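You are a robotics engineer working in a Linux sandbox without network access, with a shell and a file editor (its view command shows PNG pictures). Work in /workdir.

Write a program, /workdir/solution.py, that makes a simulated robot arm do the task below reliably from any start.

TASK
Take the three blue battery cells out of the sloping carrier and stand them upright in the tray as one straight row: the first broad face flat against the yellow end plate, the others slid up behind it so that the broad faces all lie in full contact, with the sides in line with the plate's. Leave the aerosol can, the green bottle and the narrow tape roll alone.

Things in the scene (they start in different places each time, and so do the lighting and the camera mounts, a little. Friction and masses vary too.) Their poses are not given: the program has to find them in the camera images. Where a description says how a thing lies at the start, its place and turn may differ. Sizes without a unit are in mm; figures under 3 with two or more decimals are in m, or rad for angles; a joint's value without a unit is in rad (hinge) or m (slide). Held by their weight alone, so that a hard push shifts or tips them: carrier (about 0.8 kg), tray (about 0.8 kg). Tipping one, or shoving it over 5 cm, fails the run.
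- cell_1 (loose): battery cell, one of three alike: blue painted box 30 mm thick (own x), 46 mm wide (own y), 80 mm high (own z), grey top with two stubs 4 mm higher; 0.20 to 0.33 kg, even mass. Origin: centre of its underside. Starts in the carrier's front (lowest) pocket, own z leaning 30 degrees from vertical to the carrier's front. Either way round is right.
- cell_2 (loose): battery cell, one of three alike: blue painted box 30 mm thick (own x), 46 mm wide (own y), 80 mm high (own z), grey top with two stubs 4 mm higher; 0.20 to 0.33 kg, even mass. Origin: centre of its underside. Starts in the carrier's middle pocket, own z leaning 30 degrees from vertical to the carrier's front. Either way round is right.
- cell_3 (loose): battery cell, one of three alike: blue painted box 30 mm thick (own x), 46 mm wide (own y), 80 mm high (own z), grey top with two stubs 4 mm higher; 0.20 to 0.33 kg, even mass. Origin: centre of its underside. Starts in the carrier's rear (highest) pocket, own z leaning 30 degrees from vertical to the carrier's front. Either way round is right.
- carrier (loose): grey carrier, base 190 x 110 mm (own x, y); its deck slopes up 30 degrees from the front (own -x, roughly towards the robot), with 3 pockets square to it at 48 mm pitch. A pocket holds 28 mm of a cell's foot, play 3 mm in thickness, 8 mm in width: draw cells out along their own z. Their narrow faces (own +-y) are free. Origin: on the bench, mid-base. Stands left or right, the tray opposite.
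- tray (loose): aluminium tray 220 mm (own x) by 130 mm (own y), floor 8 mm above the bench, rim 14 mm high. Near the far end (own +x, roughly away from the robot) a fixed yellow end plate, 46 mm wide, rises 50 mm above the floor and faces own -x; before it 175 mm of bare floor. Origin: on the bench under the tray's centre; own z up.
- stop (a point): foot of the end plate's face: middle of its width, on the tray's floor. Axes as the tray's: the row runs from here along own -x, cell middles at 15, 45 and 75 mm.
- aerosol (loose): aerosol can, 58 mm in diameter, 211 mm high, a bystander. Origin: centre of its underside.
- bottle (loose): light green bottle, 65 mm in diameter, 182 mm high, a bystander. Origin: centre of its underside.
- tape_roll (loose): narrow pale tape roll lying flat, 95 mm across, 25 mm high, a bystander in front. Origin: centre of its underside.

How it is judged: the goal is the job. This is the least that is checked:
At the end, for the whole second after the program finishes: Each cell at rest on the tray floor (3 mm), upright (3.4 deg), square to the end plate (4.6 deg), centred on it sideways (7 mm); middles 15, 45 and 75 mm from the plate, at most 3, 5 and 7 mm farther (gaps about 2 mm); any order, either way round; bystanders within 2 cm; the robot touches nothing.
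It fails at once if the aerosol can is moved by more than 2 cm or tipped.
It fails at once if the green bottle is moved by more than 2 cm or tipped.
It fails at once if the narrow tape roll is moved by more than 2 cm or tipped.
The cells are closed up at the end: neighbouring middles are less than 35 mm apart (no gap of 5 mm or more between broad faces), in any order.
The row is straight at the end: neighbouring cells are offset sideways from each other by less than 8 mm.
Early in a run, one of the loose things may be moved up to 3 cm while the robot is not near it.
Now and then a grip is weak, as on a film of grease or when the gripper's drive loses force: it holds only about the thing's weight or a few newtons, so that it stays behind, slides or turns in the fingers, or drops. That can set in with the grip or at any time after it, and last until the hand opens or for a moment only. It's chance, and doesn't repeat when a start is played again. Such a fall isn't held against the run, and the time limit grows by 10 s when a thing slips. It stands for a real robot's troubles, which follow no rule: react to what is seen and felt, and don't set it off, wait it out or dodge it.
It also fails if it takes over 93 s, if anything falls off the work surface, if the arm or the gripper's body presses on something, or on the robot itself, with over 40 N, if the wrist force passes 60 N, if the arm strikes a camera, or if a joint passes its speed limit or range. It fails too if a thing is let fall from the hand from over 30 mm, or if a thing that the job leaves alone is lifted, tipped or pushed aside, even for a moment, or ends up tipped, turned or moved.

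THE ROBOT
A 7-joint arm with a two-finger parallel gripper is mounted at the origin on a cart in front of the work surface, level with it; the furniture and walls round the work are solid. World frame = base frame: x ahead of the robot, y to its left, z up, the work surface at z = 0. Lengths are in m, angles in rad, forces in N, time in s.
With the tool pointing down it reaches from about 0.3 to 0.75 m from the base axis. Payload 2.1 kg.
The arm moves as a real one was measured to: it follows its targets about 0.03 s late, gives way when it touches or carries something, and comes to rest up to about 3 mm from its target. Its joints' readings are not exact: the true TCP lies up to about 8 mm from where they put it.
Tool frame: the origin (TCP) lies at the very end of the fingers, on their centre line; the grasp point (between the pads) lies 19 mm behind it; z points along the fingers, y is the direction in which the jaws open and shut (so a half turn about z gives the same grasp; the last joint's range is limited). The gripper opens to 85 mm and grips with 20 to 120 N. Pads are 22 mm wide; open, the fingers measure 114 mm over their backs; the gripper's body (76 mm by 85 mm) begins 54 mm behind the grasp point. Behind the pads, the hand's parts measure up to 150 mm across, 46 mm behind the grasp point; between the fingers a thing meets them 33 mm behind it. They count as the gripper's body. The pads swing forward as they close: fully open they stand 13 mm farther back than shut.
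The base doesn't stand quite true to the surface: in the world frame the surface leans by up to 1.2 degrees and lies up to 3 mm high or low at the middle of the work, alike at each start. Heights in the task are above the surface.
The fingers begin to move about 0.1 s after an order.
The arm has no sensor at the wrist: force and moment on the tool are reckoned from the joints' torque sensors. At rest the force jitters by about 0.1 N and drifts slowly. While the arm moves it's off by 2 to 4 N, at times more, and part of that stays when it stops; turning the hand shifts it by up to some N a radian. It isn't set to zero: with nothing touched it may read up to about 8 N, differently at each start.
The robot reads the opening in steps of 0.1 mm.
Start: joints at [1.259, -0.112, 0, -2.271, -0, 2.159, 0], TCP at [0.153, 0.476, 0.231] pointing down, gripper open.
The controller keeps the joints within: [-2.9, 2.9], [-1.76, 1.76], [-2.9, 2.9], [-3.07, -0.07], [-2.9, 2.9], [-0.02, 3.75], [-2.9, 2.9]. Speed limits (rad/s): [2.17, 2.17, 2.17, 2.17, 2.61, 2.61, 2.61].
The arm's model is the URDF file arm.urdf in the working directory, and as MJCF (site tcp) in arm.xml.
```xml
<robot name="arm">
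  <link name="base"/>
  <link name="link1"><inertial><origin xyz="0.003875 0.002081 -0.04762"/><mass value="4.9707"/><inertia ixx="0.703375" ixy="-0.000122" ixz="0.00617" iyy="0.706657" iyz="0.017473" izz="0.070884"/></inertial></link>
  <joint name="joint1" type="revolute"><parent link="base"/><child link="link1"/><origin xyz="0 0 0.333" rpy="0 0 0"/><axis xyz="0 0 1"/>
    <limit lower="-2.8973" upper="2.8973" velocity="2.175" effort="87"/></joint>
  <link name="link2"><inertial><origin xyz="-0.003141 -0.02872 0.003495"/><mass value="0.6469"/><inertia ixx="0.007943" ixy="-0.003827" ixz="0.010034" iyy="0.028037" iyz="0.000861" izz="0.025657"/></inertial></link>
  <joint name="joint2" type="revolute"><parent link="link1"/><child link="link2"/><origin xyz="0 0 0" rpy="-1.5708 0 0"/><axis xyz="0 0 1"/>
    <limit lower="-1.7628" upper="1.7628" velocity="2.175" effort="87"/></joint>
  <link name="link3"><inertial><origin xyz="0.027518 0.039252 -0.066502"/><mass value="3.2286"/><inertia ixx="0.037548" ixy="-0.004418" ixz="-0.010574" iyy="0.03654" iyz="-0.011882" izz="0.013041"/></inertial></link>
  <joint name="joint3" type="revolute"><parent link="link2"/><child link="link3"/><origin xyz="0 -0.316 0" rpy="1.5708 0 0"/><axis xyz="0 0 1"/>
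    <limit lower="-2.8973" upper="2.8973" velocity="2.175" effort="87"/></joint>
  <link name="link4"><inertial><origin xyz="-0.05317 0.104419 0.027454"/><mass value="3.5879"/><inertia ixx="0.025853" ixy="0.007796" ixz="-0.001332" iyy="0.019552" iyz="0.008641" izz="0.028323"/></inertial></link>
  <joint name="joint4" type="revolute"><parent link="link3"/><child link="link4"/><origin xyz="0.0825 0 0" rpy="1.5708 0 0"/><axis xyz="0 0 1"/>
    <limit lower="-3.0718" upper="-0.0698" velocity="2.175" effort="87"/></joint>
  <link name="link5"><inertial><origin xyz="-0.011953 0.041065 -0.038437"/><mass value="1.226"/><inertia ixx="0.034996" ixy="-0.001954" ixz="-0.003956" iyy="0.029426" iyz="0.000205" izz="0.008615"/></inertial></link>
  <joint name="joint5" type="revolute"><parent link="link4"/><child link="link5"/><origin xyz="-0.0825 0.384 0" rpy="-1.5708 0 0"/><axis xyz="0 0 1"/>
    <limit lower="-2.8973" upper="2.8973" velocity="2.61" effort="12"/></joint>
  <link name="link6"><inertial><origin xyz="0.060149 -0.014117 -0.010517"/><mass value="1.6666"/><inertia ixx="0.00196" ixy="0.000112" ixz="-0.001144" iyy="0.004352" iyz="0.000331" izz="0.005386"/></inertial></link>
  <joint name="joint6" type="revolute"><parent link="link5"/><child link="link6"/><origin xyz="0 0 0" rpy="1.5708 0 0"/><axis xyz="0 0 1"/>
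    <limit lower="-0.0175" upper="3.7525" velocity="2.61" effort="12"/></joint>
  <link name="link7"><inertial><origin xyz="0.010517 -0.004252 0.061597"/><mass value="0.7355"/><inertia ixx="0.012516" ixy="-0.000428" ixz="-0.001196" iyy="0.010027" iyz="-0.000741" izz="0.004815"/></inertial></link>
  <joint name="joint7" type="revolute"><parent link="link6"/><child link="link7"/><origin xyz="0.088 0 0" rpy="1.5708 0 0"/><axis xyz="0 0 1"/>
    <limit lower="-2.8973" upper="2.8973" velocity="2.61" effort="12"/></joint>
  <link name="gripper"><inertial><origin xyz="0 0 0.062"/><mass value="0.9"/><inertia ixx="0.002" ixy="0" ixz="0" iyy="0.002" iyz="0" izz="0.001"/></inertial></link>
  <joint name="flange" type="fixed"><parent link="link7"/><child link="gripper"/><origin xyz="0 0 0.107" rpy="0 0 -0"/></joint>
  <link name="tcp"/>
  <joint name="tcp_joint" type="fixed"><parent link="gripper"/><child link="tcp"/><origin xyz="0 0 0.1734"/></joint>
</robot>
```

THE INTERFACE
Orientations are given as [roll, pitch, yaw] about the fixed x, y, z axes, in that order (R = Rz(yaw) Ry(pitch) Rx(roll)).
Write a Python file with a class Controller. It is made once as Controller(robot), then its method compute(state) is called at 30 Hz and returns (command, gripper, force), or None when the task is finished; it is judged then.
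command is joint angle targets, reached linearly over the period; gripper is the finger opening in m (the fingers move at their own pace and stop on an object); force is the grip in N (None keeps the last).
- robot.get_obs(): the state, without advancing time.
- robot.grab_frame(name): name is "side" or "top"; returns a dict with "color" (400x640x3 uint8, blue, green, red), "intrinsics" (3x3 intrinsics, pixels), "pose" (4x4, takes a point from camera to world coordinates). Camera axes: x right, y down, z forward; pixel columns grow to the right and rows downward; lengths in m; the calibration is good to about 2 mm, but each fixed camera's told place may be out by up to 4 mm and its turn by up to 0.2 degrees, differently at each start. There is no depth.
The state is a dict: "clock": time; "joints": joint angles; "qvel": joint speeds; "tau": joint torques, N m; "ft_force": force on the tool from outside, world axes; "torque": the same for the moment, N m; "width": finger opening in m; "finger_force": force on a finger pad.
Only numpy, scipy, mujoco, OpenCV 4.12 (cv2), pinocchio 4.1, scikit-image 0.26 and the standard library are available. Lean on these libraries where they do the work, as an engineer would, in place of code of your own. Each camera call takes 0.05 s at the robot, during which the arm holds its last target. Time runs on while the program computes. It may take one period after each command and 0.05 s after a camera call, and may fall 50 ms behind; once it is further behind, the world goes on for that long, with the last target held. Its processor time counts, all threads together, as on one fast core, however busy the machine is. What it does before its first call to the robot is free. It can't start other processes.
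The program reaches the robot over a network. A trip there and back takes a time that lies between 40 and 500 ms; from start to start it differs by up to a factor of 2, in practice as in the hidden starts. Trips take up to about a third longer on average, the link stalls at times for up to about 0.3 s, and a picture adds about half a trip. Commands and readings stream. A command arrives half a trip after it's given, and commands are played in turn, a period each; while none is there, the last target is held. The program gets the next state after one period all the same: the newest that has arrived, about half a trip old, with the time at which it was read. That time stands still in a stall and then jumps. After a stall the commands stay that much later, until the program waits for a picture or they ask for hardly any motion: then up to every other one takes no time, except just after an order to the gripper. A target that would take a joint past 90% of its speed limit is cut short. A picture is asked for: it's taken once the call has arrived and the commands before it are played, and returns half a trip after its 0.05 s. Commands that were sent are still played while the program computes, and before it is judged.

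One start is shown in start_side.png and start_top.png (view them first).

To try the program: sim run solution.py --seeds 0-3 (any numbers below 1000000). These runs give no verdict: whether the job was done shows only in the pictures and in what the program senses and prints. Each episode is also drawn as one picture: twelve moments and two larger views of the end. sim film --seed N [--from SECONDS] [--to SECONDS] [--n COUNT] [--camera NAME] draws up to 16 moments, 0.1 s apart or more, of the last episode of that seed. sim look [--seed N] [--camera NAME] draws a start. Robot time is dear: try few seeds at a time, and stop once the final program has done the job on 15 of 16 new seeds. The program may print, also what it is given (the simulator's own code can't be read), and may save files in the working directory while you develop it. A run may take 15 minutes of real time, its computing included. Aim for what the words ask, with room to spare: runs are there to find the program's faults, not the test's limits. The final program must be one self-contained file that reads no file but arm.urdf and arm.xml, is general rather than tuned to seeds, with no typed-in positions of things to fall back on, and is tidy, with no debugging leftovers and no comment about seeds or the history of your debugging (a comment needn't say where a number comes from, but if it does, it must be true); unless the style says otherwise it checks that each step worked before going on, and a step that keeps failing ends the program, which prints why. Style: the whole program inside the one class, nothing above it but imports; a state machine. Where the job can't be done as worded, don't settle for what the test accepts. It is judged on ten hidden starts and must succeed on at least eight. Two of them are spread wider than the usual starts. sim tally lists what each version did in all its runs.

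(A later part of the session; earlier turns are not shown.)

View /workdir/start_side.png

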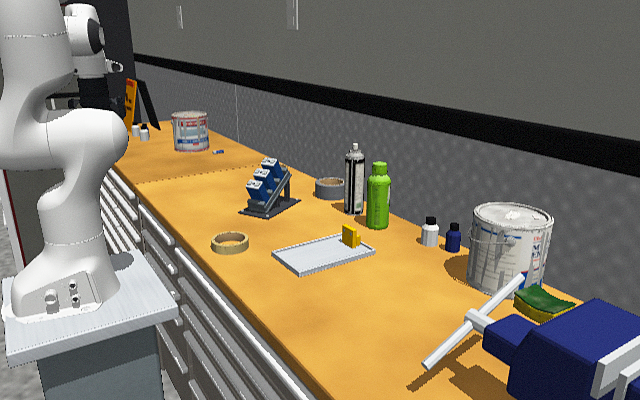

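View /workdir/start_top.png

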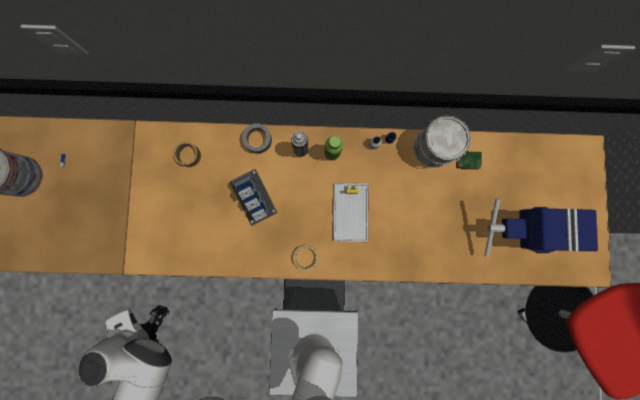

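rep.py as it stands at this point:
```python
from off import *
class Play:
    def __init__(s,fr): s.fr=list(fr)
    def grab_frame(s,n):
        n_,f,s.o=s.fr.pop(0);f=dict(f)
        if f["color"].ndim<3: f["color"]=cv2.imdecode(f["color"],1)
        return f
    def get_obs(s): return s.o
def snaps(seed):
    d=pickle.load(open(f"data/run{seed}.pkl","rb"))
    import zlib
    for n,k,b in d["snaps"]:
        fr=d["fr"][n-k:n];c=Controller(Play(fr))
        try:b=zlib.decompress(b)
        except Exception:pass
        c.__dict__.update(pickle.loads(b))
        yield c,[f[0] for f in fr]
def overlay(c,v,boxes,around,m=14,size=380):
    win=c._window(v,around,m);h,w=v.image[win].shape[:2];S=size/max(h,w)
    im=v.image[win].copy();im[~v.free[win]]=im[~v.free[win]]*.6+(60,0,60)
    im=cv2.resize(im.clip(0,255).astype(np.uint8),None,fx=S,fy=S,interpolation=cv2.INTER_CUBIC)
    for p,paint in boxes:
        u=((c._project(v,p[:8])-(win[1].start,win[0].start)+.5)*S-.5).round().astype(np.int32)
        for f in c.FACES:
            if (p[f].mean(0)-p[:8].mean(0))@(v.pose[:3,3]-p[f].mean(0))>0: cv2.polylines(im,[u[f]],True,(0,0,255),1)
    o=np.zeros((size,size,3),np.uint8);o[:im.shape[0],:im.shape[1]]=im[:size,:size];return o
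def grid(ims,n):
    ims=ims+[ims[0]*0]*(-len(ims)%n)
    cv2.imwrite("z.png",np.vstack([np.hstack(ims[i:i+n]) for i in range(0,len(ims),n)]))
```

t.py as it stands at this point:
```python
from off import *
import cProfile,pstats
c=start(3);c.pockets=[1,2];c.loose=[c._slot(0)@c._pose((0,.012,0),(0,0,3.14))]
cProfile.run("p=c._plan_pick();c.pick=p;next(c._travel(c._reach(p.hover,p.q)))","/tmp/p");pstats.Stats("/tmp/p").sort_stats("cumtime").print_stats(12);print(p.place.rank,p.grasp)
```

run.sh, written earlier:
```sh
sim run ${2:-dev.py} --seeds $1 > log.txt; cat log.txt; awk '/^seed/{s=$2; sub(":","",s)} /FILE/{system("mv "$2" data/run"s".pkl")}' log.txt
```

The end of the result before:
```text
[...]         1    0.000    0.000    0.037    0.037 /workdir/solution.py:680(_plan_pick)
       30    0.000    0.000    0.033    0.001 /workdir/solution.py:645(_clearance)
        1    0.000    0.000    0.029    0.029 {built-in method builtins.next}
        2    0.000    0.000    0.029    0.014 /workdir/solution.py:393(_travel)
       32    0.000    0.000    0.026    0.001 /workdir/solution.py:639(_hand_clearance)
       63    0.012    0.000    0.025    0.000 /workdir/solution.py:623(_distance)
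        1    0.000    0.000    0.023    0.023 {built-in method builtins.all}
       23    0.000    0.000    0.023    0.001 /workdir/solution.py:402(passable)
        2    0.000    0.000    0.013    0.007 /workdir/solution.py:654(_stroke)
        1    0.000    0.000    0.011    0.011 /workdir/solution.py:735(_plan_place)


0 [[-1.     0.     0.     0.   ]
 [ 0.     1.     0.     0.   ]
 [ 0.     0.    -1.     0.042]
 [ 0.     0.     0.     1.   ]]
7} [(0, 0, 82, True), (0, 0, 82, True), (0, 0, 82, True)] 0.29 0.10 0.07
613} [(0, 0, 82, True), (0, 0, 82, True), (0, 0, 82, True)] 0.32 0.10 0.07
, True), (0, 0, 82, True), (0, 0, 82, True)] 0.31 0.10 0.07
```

```bash
cd /workdir; wc -l solution.py; cat run.sh; bash run.sh 0-3
```

```text
1175 solution.py
sim run ${2:-dev.py} --seeds $1 > log.txt; cat log.txt; awk '/^seed/{s=$2; sub(":","",s)} /^ *FILE/{system("mv "$2" data/run"s".pkl")}' log.txt
seed 0: ran (58.13 s, 1.82 s of it while the program computed)
  peaks (forces smoothed over 0.04 s; joint_speed as a share of its limit): {'wrist_N': 12.76, 'joint_speed': 0.74}
  printed:
       [locate 0.0]   [approach 0.0](cpu 0.45)   [grasp 2.1]   [lift 3.7]   [show 4.5]  8.9 s  the tray lies 17 mm from where it was expected
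          inspect True dG [0. 0. 0.] bias [ 0.9 -8.   0. ]
       [set_down 8.6]      inspect False dG [-1.  -0.   1.1] bias [ 0.9 -8.   0. ]
       [slide 12.3] 14.2 s  cell 1 slid up, contact felt at +1.6 mm
       [release 14.4]   [approach 15.4] 18.0 s    row 1: +1.6 mm back, -1.2 mm aside
       [grasp 17.7]   [lift 19.5]   [show 20.2]      inspect True dG [0. 0. 0.] bias [ 0.8 -6.8  0. ]
       [set_down 24.3]      inspect False dG [-1.8  0.   0.8] bias [ 0.8 -6.8  0. ]
       [slide 28.9] 31.3 s  cell 2 slid up, contact felt at +3.8 mm
       [release 31.5]   [approach 32.6] 35.1 s    row 1: +2.3 mm back, -1.0 mm aside
     35.1 s    row 2: +2.1 mm back, -0.3 mm aside
       [grasp 34.9](cpu 0.32)   [lift 36.6]   [show 37.4]      inspect True dG [0. 0. 0.] bias [ 0.7 -6.7  0. ]
       [set_down 40.1]      inspect False dG [-2.7  0.   0.7] bias [ 0.7 -6.7  0. ]
       [slide 43.7] 45.9 s  cell 3 slid up, contact felt at +2.6 mm
       [release 46.1]   [survey 47.1] 48.9 s    row 1: +2.6 mm back, -0.8 mm aside
     48.9 s    row 2: +3.4 mm back, +0.1 mm aside
     48.9 s    row 3: +1.6 mm back, -0.3 mm aside
       [close_up 48.6](cpu 0.48)   [survey 54.5] 56.3 s  the tray lies 9 mm from where it was expected
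     56.3 s    row 1: +2.5 mm back, -0.9 mm aside
     56.3 s    row 2: +2.8 mm back, +0.0 mm aside
     56.3 s    row 3: +0.4 mm back, -0.1 mm aside
     56.3 s  DONE: the row is straight and closed
       [done 56.1](cpu 0.41)
    FILE /workdir/data/r1799215943449_1750.pkl
seed 1: ran (62.58 s, 1.93 s of it while the program computed)
  peaks (forces smoothed over 0.04 s; joint_speed as a share of its limit): {'wrist_N': 9.12, 'joint_speed': 0.73}
  printed:
       [locate 0.0]   [approach 0.0](cpu 0.63)  3.6 s  the tray lies 25 mm from where it was expected
       [grasp 3.4]   [lift 5.0]   [show 5.8]      inspect True dG [0. 0. 0.] bias [-0.1 -1.5  0. ]
       [set_down 10.9]      inspect False dG [ 9.7  0.  -2.9] bias [-0.1 -1.5  0. ]
       [slide 13.8] 15.6 s  cell 1 slid up, contact felt at +2.4 mm
       [release 15.8]   [approach 16.8] 18.9 s    row 1: +1.8 mm back, +3.2 mm aside
       [grasp 18.7]   [lift 20.4]   [show 21.2]      inspect True dG [0. 0. 0.] bias [-0.2 -4.7  0. ]
       [set_down 25.5]      inspect False dG [ 7.7 -0.  -2.3] bias [-0.2 -4.7  0. ]
       [slide 28.7] 30.8 s  cell 2 slid up, contact felt at +3.1 mm
       [release 31.0]   [approach 32.0] 34.0 s    row 1: +2.2 mm back, +3.4 mm aside
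     34.0 s    row 2: +0.4 mm back, +0.0 mm aside
       [grasp 33.8](cpu 0.34)   [lift 35.5]   [show 36.3]      inspect True dG [0. 0. 0.] bias [-0.2 -4.7  0. ]
       [set_down 40.7]      inspect False dG [ 7.   0.  -3.5] bias [-0.2 -4.7  0. ]
       [slide 44.2] 46.1 s  cell 3 slid up, contact felt at +2.0 mm
       [release 46.3]   [survey 47.2] 49.0 s    row 1: -0.1 mm back, +2.2 mm aside
     49.0 s    row 2: +0.4 mm back, +0.1 mm aside
     49.0 s    row 3: -0.0 mm back, -0.0 mm aside
       [true_up 48.7](cpu 0.30) 51.7 s  cell 1 pinched at 45.1 mm
       [close_up 53.0]   [survey 59.1] 60.8 s    row 1: -0.9 mm back, -0.1 mm aside
     60.8 s    row 2: +0.3 mm back, +0.5 mm aside
     60.8 s    row 3: -1.4 mm back, -0.6 mm aside
     60.8 s  DONE: the row is straight and closed
       [done 60.6](cpu 0.41)
    FILE /workdir/data/r1799215945980_1754.pkl
seed 2: ran (59.96 s, 1.72 s of it while the program computed)
  peaks (forces smoothed over 0.04 s; joint_speed as a share of its limit): {'wrist_N': 9.36, 'joint_speed': 0.77}
  printed:
       [locate 0.0]   [approach 0.0](cpu 0.39)  2.3 s  the tray lies 18 mm from where it was expected
       [grasp 2.1]   [lift 3.8]   [show 4.5]      inspect True dG [0. 0. 0.] bias [-1.6 -7.2  0.1]
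       [set_down 8.2]      inspect False dG [1.5 0.  0.3] bias [-1.6 -7.2  0.1]
       [slide 11.5] 13.3 s  cell 1 slid up, contact felt at +0.9 mm
       [release 13.5]   [approach 14.4] 17.0 s    row 1: +0.4 mm back, -1.9 mm aside
       [grasp 16.7]   [lift 18.5]   [show 19.2] 25.4 s  the cell has moved in the fingers: 3 mm, -6 deg
          inspect True dG [ 4.9 -0.   0.9] bias [-1.2 -5.3  0.1]
       [set_down 25.1]      inspect False dG [-1.3 -0.   1.1] bias [-1.2 -5.3  0.1]
       [slide 27.8] 29.8 s  cell 2 slid up, contact felt at +1.5 mm
       [release 29.9]   [approach 30.9] 33.1 s    row 1: +1.5 mm back, -2.3 mm aside
     33.1 s    row 2: -0.7 mm back, -1.3 mm aside
       [grasp 32.9](cpu 0.35)   [lift 34.7]   [show 35.5]      inspect True dG [0. 0. 0.] bias [-1.  -4.5  0. ]
       [set_down 37.8]      inspect False dG [-0.3  0.  -1.6] bias [-1.  -4.5  0. ]
       [slide 41.8] 43.7 s  cell 3 slid up, contact felt at +0.6 mm
       [release 43.8]   [survey 45.0] 46.7 s    row 1: +1.4 mm back, -2.0 mm aside
     46.7 s    row 2: -0.7 mm back, -0.6 mm aside
     46.7 s    row 3: +0.0 mm back, +0.0 mm aside
       [true_up 46.4](cpu 0.40) 49.3 s  cell 1 pinched at 45.1 mm
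       [close_up 50.6]   [survey 56.6] 58.2 s    row 1: +1.2 mm back, +0.7 mm aside
     58.2 s    row 2: +1.5 mm back, +1.5 mm aside
     58.2 s    row 3: -1.1 mm back, +0.8 mm aside
     58.2 s  DONE: the row is straight and closed
       [done 58.0](cpu 0.42)
    FILE /workdir/data/r1799215948459_1755.pkl
seed 3: ran (59.49 s, 2.07 s of it while the program computed)
  peaks (forces smoothed over 0.04 s; joint_speed as a share of its limit): {'wrist_N': 11.53, 'joint_speed': 0.73}
  printed:
       [locate 0.0]   [approach 0.0](cpu 0.57)  3.6 s  the tray lies 22 mm from where it was expected
       [grasp 3.4]   [lift 5.1]   [show 5.8]      inspect True dG [0. 0. 0.] bias [ 1.1  6.7 -0.1]
       [set_down 9.1]      inspect False dG [8.7 0.  1.4] bias [ 1.1  6.7 -0.1]
       [slide 12.3] 14.2 s  cell 1 slid up, contact felt at +2.9 mm
       [release 14.4]   [approach 15.4] 18.0 s    row 1: +1.9 mm back, +3.6 mm aside
       [grasp 17.8]   [lift 19.5]   [show 20.2]      inspect True dG [0. 0. 0.] bias [ 0.5  3.1 -0. ]
       [set_down 23.2]      inspect False dG [4.5 0.  1.6] bias [ 0.5  3.1 -0. ]
       [slide 26.7] 28.9 s  cell 2 slid up, contact felt at +4.3 mm
       [release 29.1]   [approach 30.0] 32.4 s    row 1: +1.0 mm back, +3.9 mm aside
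     32.4 s    row 2: -0.6 mm back, +0.1 mm aside
       [grasp 32.2](cpu 0.36)   [lift 33.9]   [show 34.7]      inspect True dG [0. 0. 0.] bias [ 0.5  3.1 -0. ]
       [set_down 37.3]      inspect False dG [3.8 0.  0.7] bias [ 0.5  3.1 -0. ]
       [slide 40.9] 42.9 s  cell 3 slid up, contact felt at +3.3 mm
       [release 43.1]   [survey 44.0] 45.8 s    row 1: -0.3 mm back, +3.1 mm aside
     45.8 s    row 2: -0.6 mm back, +0.1 mm aside
     45.8 s    row 3: -1.1 mm back, -0.7 mm aside
       [true_up 45.5](cpu 0.36) 48.6 s  cell 1 pinched at 45.1 mm
       [close_up 49.8]   [survey 55.8] 57.6 s    row 1: -0.8 mm back, +1.3 mm aside
     57.6 s    row 2: -0.0 mm back, +1.2 mm aside
     57.6 s    row 3: -2.6 mm back, -0.8 mm aside
     57.6 s  DONE: the row is straight and closed
       [done 57.4](cpu 0.45)
    FILE /workdir/data/r1799215942066_1753.pkl
seed 0 drawn, picture: /workdir/pics/film_28_0.png
seed 1 drawn, picture: /workdir/pics/film_28_1.png
seed 2 drawn, picture: /workdir/pics/film_28_2.png
seed 3 drawn, picture: /workdir/pics/film_28_3.png
4 run
```

View /workdir/pics/film_28_1.png

```bash
cd /workdir; grep -c . solution.py; grep -n "def " solution.py | awk -F'def ' '{print $2}' | cut -d'(' -f1 | sort | uniq -d; cat > t.py <<'E'
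from rep import *
ims=[]
for seed in range(4):
  d=pickle.load(open(f"data/run{seed}.pkl","rb"))
  c,names=list(snaps(seed))[-1];v=c._look(names);t0=c.tray;c._update_scene(v,True);print(seed,(np.linalg.inv(t0)@c.tray)[:2,3]*1e3,np.degrees((np.linalg.inv(t0)@c.tray)[1,0]))
  b=c._cells(c.row)[1::3]
  for w in v: ims+=[overlay(c,w,[],b,8,470)]
  L=[l for l in d["log"] if l["state"]=="close_up"]
  if seed<2:
   for l in L[40::5]: print("%.2f"%l["clock"],(l["pc"]@l["ax"]*1e3).round(1),((l["pm"]-l["pc"])@l["ax"]*1e3).round(1),(l["ft_force"]@l["ax"]).round(1))
  if seed in(0,2):
   for l in d["log"][::12]:
    if 19<l["clock"]<29: print(l["state"],"%.1f"%l["clock"],l["pc"].round(3),l["q"].round(2))
grid(ims,4)
E
python t.py
```

View /workdir/z.png

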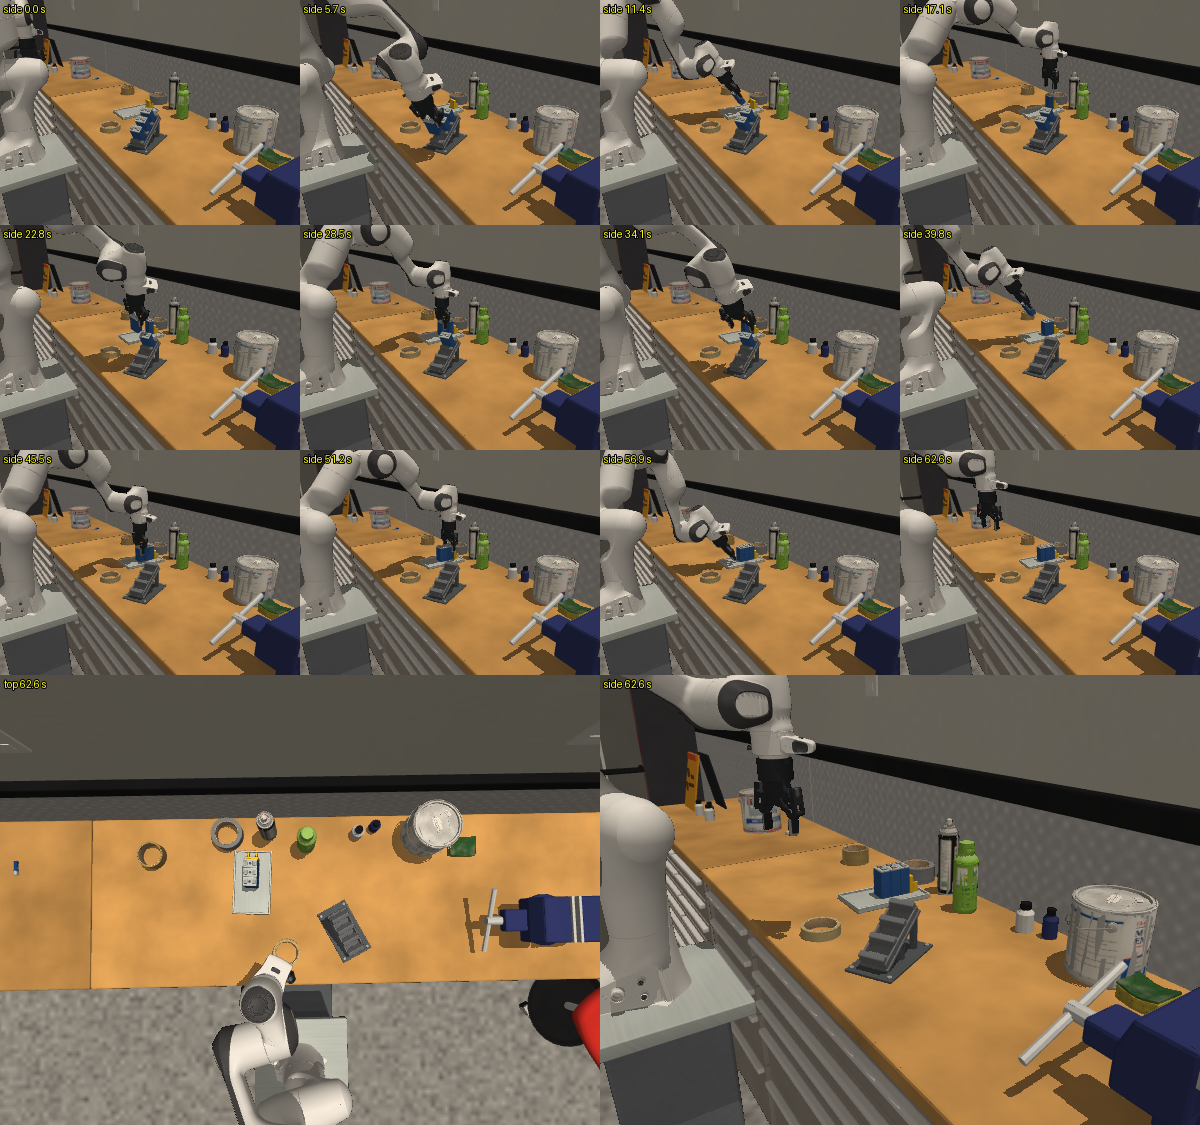

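```text
1056
moved
 56.3 s  the tray lies 9 mm from where it was expected
 56.3 s    row 1: +2.5 mm back, -0.9 mm aside
 56.3 s    row 2: +2.8 mm back, +0.0 mm aside
 56.3 s    row 3: +0.4 mm back, -0.1 mm aside
0 [ 8.7602 -0.4148] -0.08102439747787868
50.52 [ 552.7 -277.7   75.5] [-1.8 -3.  -3.2] [ 5.1 -4.3 -1.8]
50.69 [ 553.  -277.7   62.9] [ 0.6  0.7 12.6] [ 7.4 -3.3  1.3]
50.73 [ 553.2 -277.5   44.6] [-0.5  0.9 28.9] [ 6.9 -3.9  1.7]
51.02 [ 553.3 -277.4   35.7] [-2.2  0.3 19.4] [ 5.6 -4.5  2. ]
51.19 [ 553.4 -277.4   35.7] [-1.7  1.8 -0.5] [ 5.1 -4.  -1.4]
51.36 [ 555.4 -277.5   35.7] [-2.2 -0.2 -1.3] [ 6.1 -3.7 -0. ]
51.52 [ 557.7 -277.5   35.7] [-3.8  0.1  0.2] [ 6.3 -2.9 -0. ]
51.69 [ 560.1 -277.5   35.7] [-3.5  0.6  0.7] [ 6.5 -3.7  0. ]
51.86 [ 562.4 -277.5   35.7] [-3.6  0.4  0.5] [ 6.7 -4.2 -0.3]
52.02 [ 564.7 -277.5   35.7] [-3.5  0.5  0.5] [ 6.  -4.5 -0.5]
52.19 [ 567.1 -277.5   35.7] [-3.5  0.5  0.5] [ 5.7 -4.7 -1.3]
52.36 [ 569.4 -277.5   35.7] [-3.6  0.5  0.5] [ 5.7 -4.8 -2.1]
52.52 [ 571.7 -277.5   35.7] [-3.5  0.5  0.5] [ 5.6 -5.2 -1.5]
52.69 [ 574.1 -277.5   35.7] [-3.6  0.5  0.5] [ 6.4 -5.4 -2. ]
52.86 [ 576.4 -277.5   35.7] [-3.6  0.5  0.5] [ 6.4 -5.6 -1.5]
53.02 [ 578.7 -277.5   35.7] [-4.7  0.3  0.4] [ 2.  -4.5  2.2]
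53.19 [ 581.1 -277.5   35.7] [-5.7  0.1  0.5] [ 2.4 -4.8  1.4]
53.36 [ 583.4 -277.5   35.7] [-5.4  0.   0.5] [ 3.  -4.6  1.3]
53.52 [ 584.9 -277.4   35.7] [-4.6 -0.1  0.5] [ 2.5 -4.4  2.2]
53.69 [ 584.7 -277.5   35.7] [-2.5 -0.1  0.5] [ 2.7 -5.   1.2]
53.86 [ 572.1 -277.5   35.7] [10.2 -0.1  0.5] [ 3.5 -4.8  1.5]
54.02 [ 555.5 -277.5   37.5] [16.8  0.2 -3.8] [ 7.6 -4.6 -0.7]
54.19 [ 553.1 -277.6   53.7] [ -0.8  -1.8 -17.5] [ 5.  -4.8  0. ]
54.36 [ 552.8 -277.7   71.4] [  1.9  -0.8 -15.3] [ 5.4 -3.   1. ]
grasp 19.3 [0.53  0.198 0.089] [ 0.56  0.21 -0.17 -2.38 -1.1   2.79  1.74]
lift 19.7 [0.519 0.202 0.109] [ 0.57  0.14 -0.15 -2.42 -1.04  2.75  1.7 ]
lift 20.1 [0.5   0.209 0.145] [ 0.59  0.02 -0.12 -2.47 -0.94  2.68  1.62]
show 20.5 [0.5   0.216 0.179] [ 0.6  -0.06 -0.11 -2.47 -0.84  2.62  1.52]
show 20.9 [0.502 0.21  0.271] [ 0.59 -0.22 -0.08 -2.4  -0.63  2.42  1.27]
show 21.3 [0.532 0.141 0.281] [ 0.12 -0.21  0.2  -2.36 -0.32  2.44  0.76]
show 21.7 [0.563 0.06  0.278] [-0.4  -0.2   0.51 -2.33  0.    2.48  0.23]
show 22.1 [ 0.587 -0.034  0.276] [-0.92 -0.18  0.81 -2.29  0.33  2.52 -0.31]
show 22.5 [ 0.597 -0.145  0.277] [-1.44 -0.16  1.12 -2.25  0.65  2.56 -0.84]
show 22.9 [ 0.591 -0.216  0.249] [-1.72  0.01  1.33 -2.28  0.67  2.73 -1.06]
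show 23.3 [ 0.592 -0.215  0.178] [-1.46  0.27  1.08 -2.35  0.37  2.98 -0.92]
show 23.7 [ 0.592 -0.214  0.108] [-1.25  0.44  0.87 -2.36  0.28  3.15 -0.92]
show 24.1 [ 0.592 -0.214  0.096] [-1.23  0.47  0.84 -2.36  0.27  3.18 -0.92]
set_down 25.0 [ 0.592 -0.215  0.116] [-1.27  0.42  0.89 -2.36  0.29  3.13 -0.91]
set_down 25.4 [ 0.606 -0.207  0.188] [-1.37  0.26  1.   -2.27  0.35  2.86 -0.87]
set_down 25.8 [ 0.632 -0.194  0.176] [-0.86  0.34  0.51 -1.97  0.18  2.47 -0.66]
set_down 26.2 [ 0.63  -0.208  0.18 ] [-0.38  0.42  0.05 -1.69  0.01  2.12 -0.45]
set_down 26.6 [ 0.63  -0.211  0.121] [-0.32  0.51 -0.01 -1.71 -0.01  2.21 -0.43]
set_down 26.9 [ 0.63  -0.21   0.083] [-0.32  0.56 -0.01 -1.73 -0.01  2.28 -0.43]
set_down 27.6 [ 0.629 -0.211  0.071] [-0.32  0.58 -0.01 -1.74 -0.01  2.31 -0.43]
set_down 28.0 [ 0.628 -0.211  0.061] [-0.32  0.6  -0.01 -1.74 -0.01  2.32 -0.43]
set_down 28.4 [ 0.628 -0.211  0.053] [-0.32  0.61 -0.01 -1.74 -0.01  2.34 -0.43]
set_down 28.8 [ 0.628 -0.211  0.046] [-0.32  0.62 -0.01 -1.74 -0.01  2.35 -0.43]
 60.8 s    row 1: -0.9 mm back, -0.1 mm aside
 60.8 s    row 2: +0.3 mm back, +0.5 mm aside
 60.8 s    row 3: -1.4 mm back, -0.6 mm aside
1 [2.4964 0.0889] 0.17371331812924914
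54.29 [577.  200.8 162.6] [14.5 11.5 -5.4] [-7.5 -1.8 -2.9]
54.46 [565.7 190.6 155.2] [5.4 6.7 7.5] [-9.2 -3.7 -2.2]
54.62 [565.1 189.6 130.1] [-4.6  1.  17.3] [-8.1 -3.4 -3.2]
54.79 [565.5 189.9 101.1] [-2.7 -1.6 18.6] [-6.6 -3.1 -4.4]
54.95 [565.3 190.4  79.7] [-2.4 -1.5 11.9] [-7.4 -0.4 -4.8]
55.12 [565.3 190.5  75.8] [-1.3 -1.9 -1.4] [-7.2 -1.3 -4.7]
55.29 [565.4 190.5  70.1] [-0.3 -0.4  5.5] [-7.4 -0.9 -3.5]
55.46 [565.6 190.7  52. ] [-3.2  0.6 14.2] [-7.9 -0.7 -2.6]
55.62 [565.8 190.8  36.7] [-2.  -1.9  7.3] [-7.2 -1.1 -3.9]
55.79 [565.8 190.9  35.8] [-1.1 -1.  -2.4] [-7.3 -1.3 -4. ]
55.96 [566.9 190.9  35.8] [-1.2  0.3  0.3] [-7.6 -0.9 -3. ]
56.12 [569.3 190.9  35.7] [-3.   0.1  0.3] [-7.9 -0.5 -3.6]
56.29 [571.6 190.9  35.8] [-2.6 -0.3  0.9] [-8.2 -0.5 -3.1]
56.46 [573.9 190.9  35.8] [-2.7 -0.3  0.7] [-7.8 -0.7 -3.2]
56.62 [576.3 190.9  35.7] [-2.7 -0.3  0.7] [-7.2 -1.1 -3.8]
56.79 [578.6 190.9  35.8] [-2.6 -0.3  0.7] [-7.7 -1.6 -3.7]
56.96 [580.9 190.9  35.8] [-2.7 -0.3  0.7] [-8.3 -1.4 -3.4]
57.12 [583.3 190.9  35.7] [-2.7 -0.3  0.7] [-8.  -1.2 -3.8]
57.29 [585.6 190.9  35.7] [-2.7 -0.3  0.7] [-7.6 -0.9 -4. ]
57.46 [587.9 190.9  35.8] [-2.7 -0.3  0.7] [-8.  -0.6 -3.6]
57.62 [590.3 190.9  35.8] [-2.7 -0.3  0.7] [-7.7 -0.  -3.1]
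57.79 [592.6 190.9  35.7] [-2.8 -0.3  0.6] [-8.2 -0.2 -2.2]
57.96 [594.9 190.9  35.8] [-4.  -0.   0.6] [-11.3  -0.   -0.1]
58.12 [595.8 190.9  35.8] [-3.3  0.1  0.6] [-11.2  -0.1  -0.5]
58.29 [594.7 190.9  35.8] [-1.4  0.1  0.6] [-11.3  -0.4  -0.4]
58.46 [579.3 190.9  35.7] [12.7 -0.2 -0.3] [-6.4 -0.7 -2.4]
58.62 [566.1 190.8  41. ] [ 7.7  0.6 -7.3] [-7.4 -1.7 -3.8]
58.79 [565.6 190.6  59. ] [ -0.9   1.9 -14.1] [-7.2 -2.  -5.5]
58.96 [565.3 190.5  74.6] [ 2.7  0.4 -8. ] [-6.8 -2.4 -4.8]
 58.2 s    row 1: +1.2 mm back, +0.7 mm aside
 58.2 s    row 2: +1.5 mm back, +1.5 mm aside
 58.2 s    row 3: -1.1 mm back, +0.8 mm aside
2 [ 1.553  -0.0612] -0.049429774156957554
show 19.4 [0.487 0.276 0.15 ] [ 0.73  0.02 -0.23 -2.5  -0.94  2.86  1.33]
show 19.9 [0.488 0.276 0.237] [ 0.78 -0.17 -0.22 -2.48 -0.68  2.67  1.06]
show 20.2 [0.505 0.225 0.239] [ 0.51 -0.17 -0.01 -2.45 -0.64  2.57  0.95]
show 20.6 [0.513 0.138 0.159] [-0.01 -0.03  0.36 -2.46 -0.71  2.58  0.9 ]
show 21.1 [0.499 0.073 0.096] [-0.53  0.11  0.74 -2.48 -0.78  2.59  0.85]
show 21.4 [0.491 0.034 0.075] [-1.05  0.25  1.11 -2.49 -0.86  2.6   0.79]
show 21.8 [ 0.508 -0.008  0.112] [-1.57  0.39  1.49 -2.51 -0.93  2.61  0.74]
show 22.2 [ 0.53  -0.085  0.205] [-2.09  0.53  1.86 -2.53 -1.    2.62  0.69]
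show 22.6 [ 0.528 -0.147  0.249] [-2.37  0.53  2.01 -2.56 -1.09  2.74  0.71]
show 23.1 [ 0.527 -0.145  0.176] [-2.19  0.22  1.73 -2.58 -1.14  3.08  0.81]
show 23.4 [ 0.527 -0.146  0.154] [-1.7   0.06  1.22 -2.61 -0.98  3.24  0.73]
show 23.9 [ 0.529 -0.144  0.148] [-1.18  0.04  0.73 -2.64 -0.77  3.28  0.56]
show 24.2 [ 0.529 -0.146  0.142] [-0.66  0.04  0.27 -2.68 -0.49  3.32  0.32]
show 24.6 [ 0.528 -0.147  0.098] [-0.39  0.17  0.06 -2.69 -0.12  3.46  0.02]
show 25.1 [ 0.528 -0.147  0.097] [-0.38  0.18  0.06 -2.69 -0.12  3.46  0.02]
set_down 25.8 [ 0.549 -0.159  0.081] [-0.35  0.23  0.04 -2.51 -0.08  3.16 -0.01]
set_down 26.2 [ 0.569 -0.158  0.084] [-0.27  0.31 -0.   -2.18 -0.01  2.59 -0.05]
set_down 26.6 [ 0.57  -0.157  0.084] [-0.27  0.31 -0.   -2.17 -0.01  2.58 -0.05]
set_down 27.1 [ 0.568 -0.157  0.066] [-0.27  0.35 -0.   -2.17 -0.01  2.62 -0.05]
set_down 27.5 [ 0.568 -0.157  0.058] [-0.27  0.37 -0.   -2.17 -0.01  2.64 -0.05]
slide 27.9 [ 0.568 -0.157  0.057] [-0.27  0.37 -0.   -2.17 -0.01  2.64 -0.05]
slide 28.3 [ 0.572 -0.158  0.057] [-0.27  0.37 -0.   -2.16 -0.01  2.63 -0.05]
slide 28.7 [ 0.577 -0.159  0.057] [-0.27  0.39 -0.   -2.14 -0.01  2.62 -0.05]
 57.6 s    row 1: -0.8 mm back, +1.3 mm aside
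 57.6 s    row 2: -0.0 mm back, +1.2 mm aside
 57.6 s    row 3: -2.6 mm back, -0.8 mm aside
3 [2.1722 0.1734] 0.0066683331884256885
```

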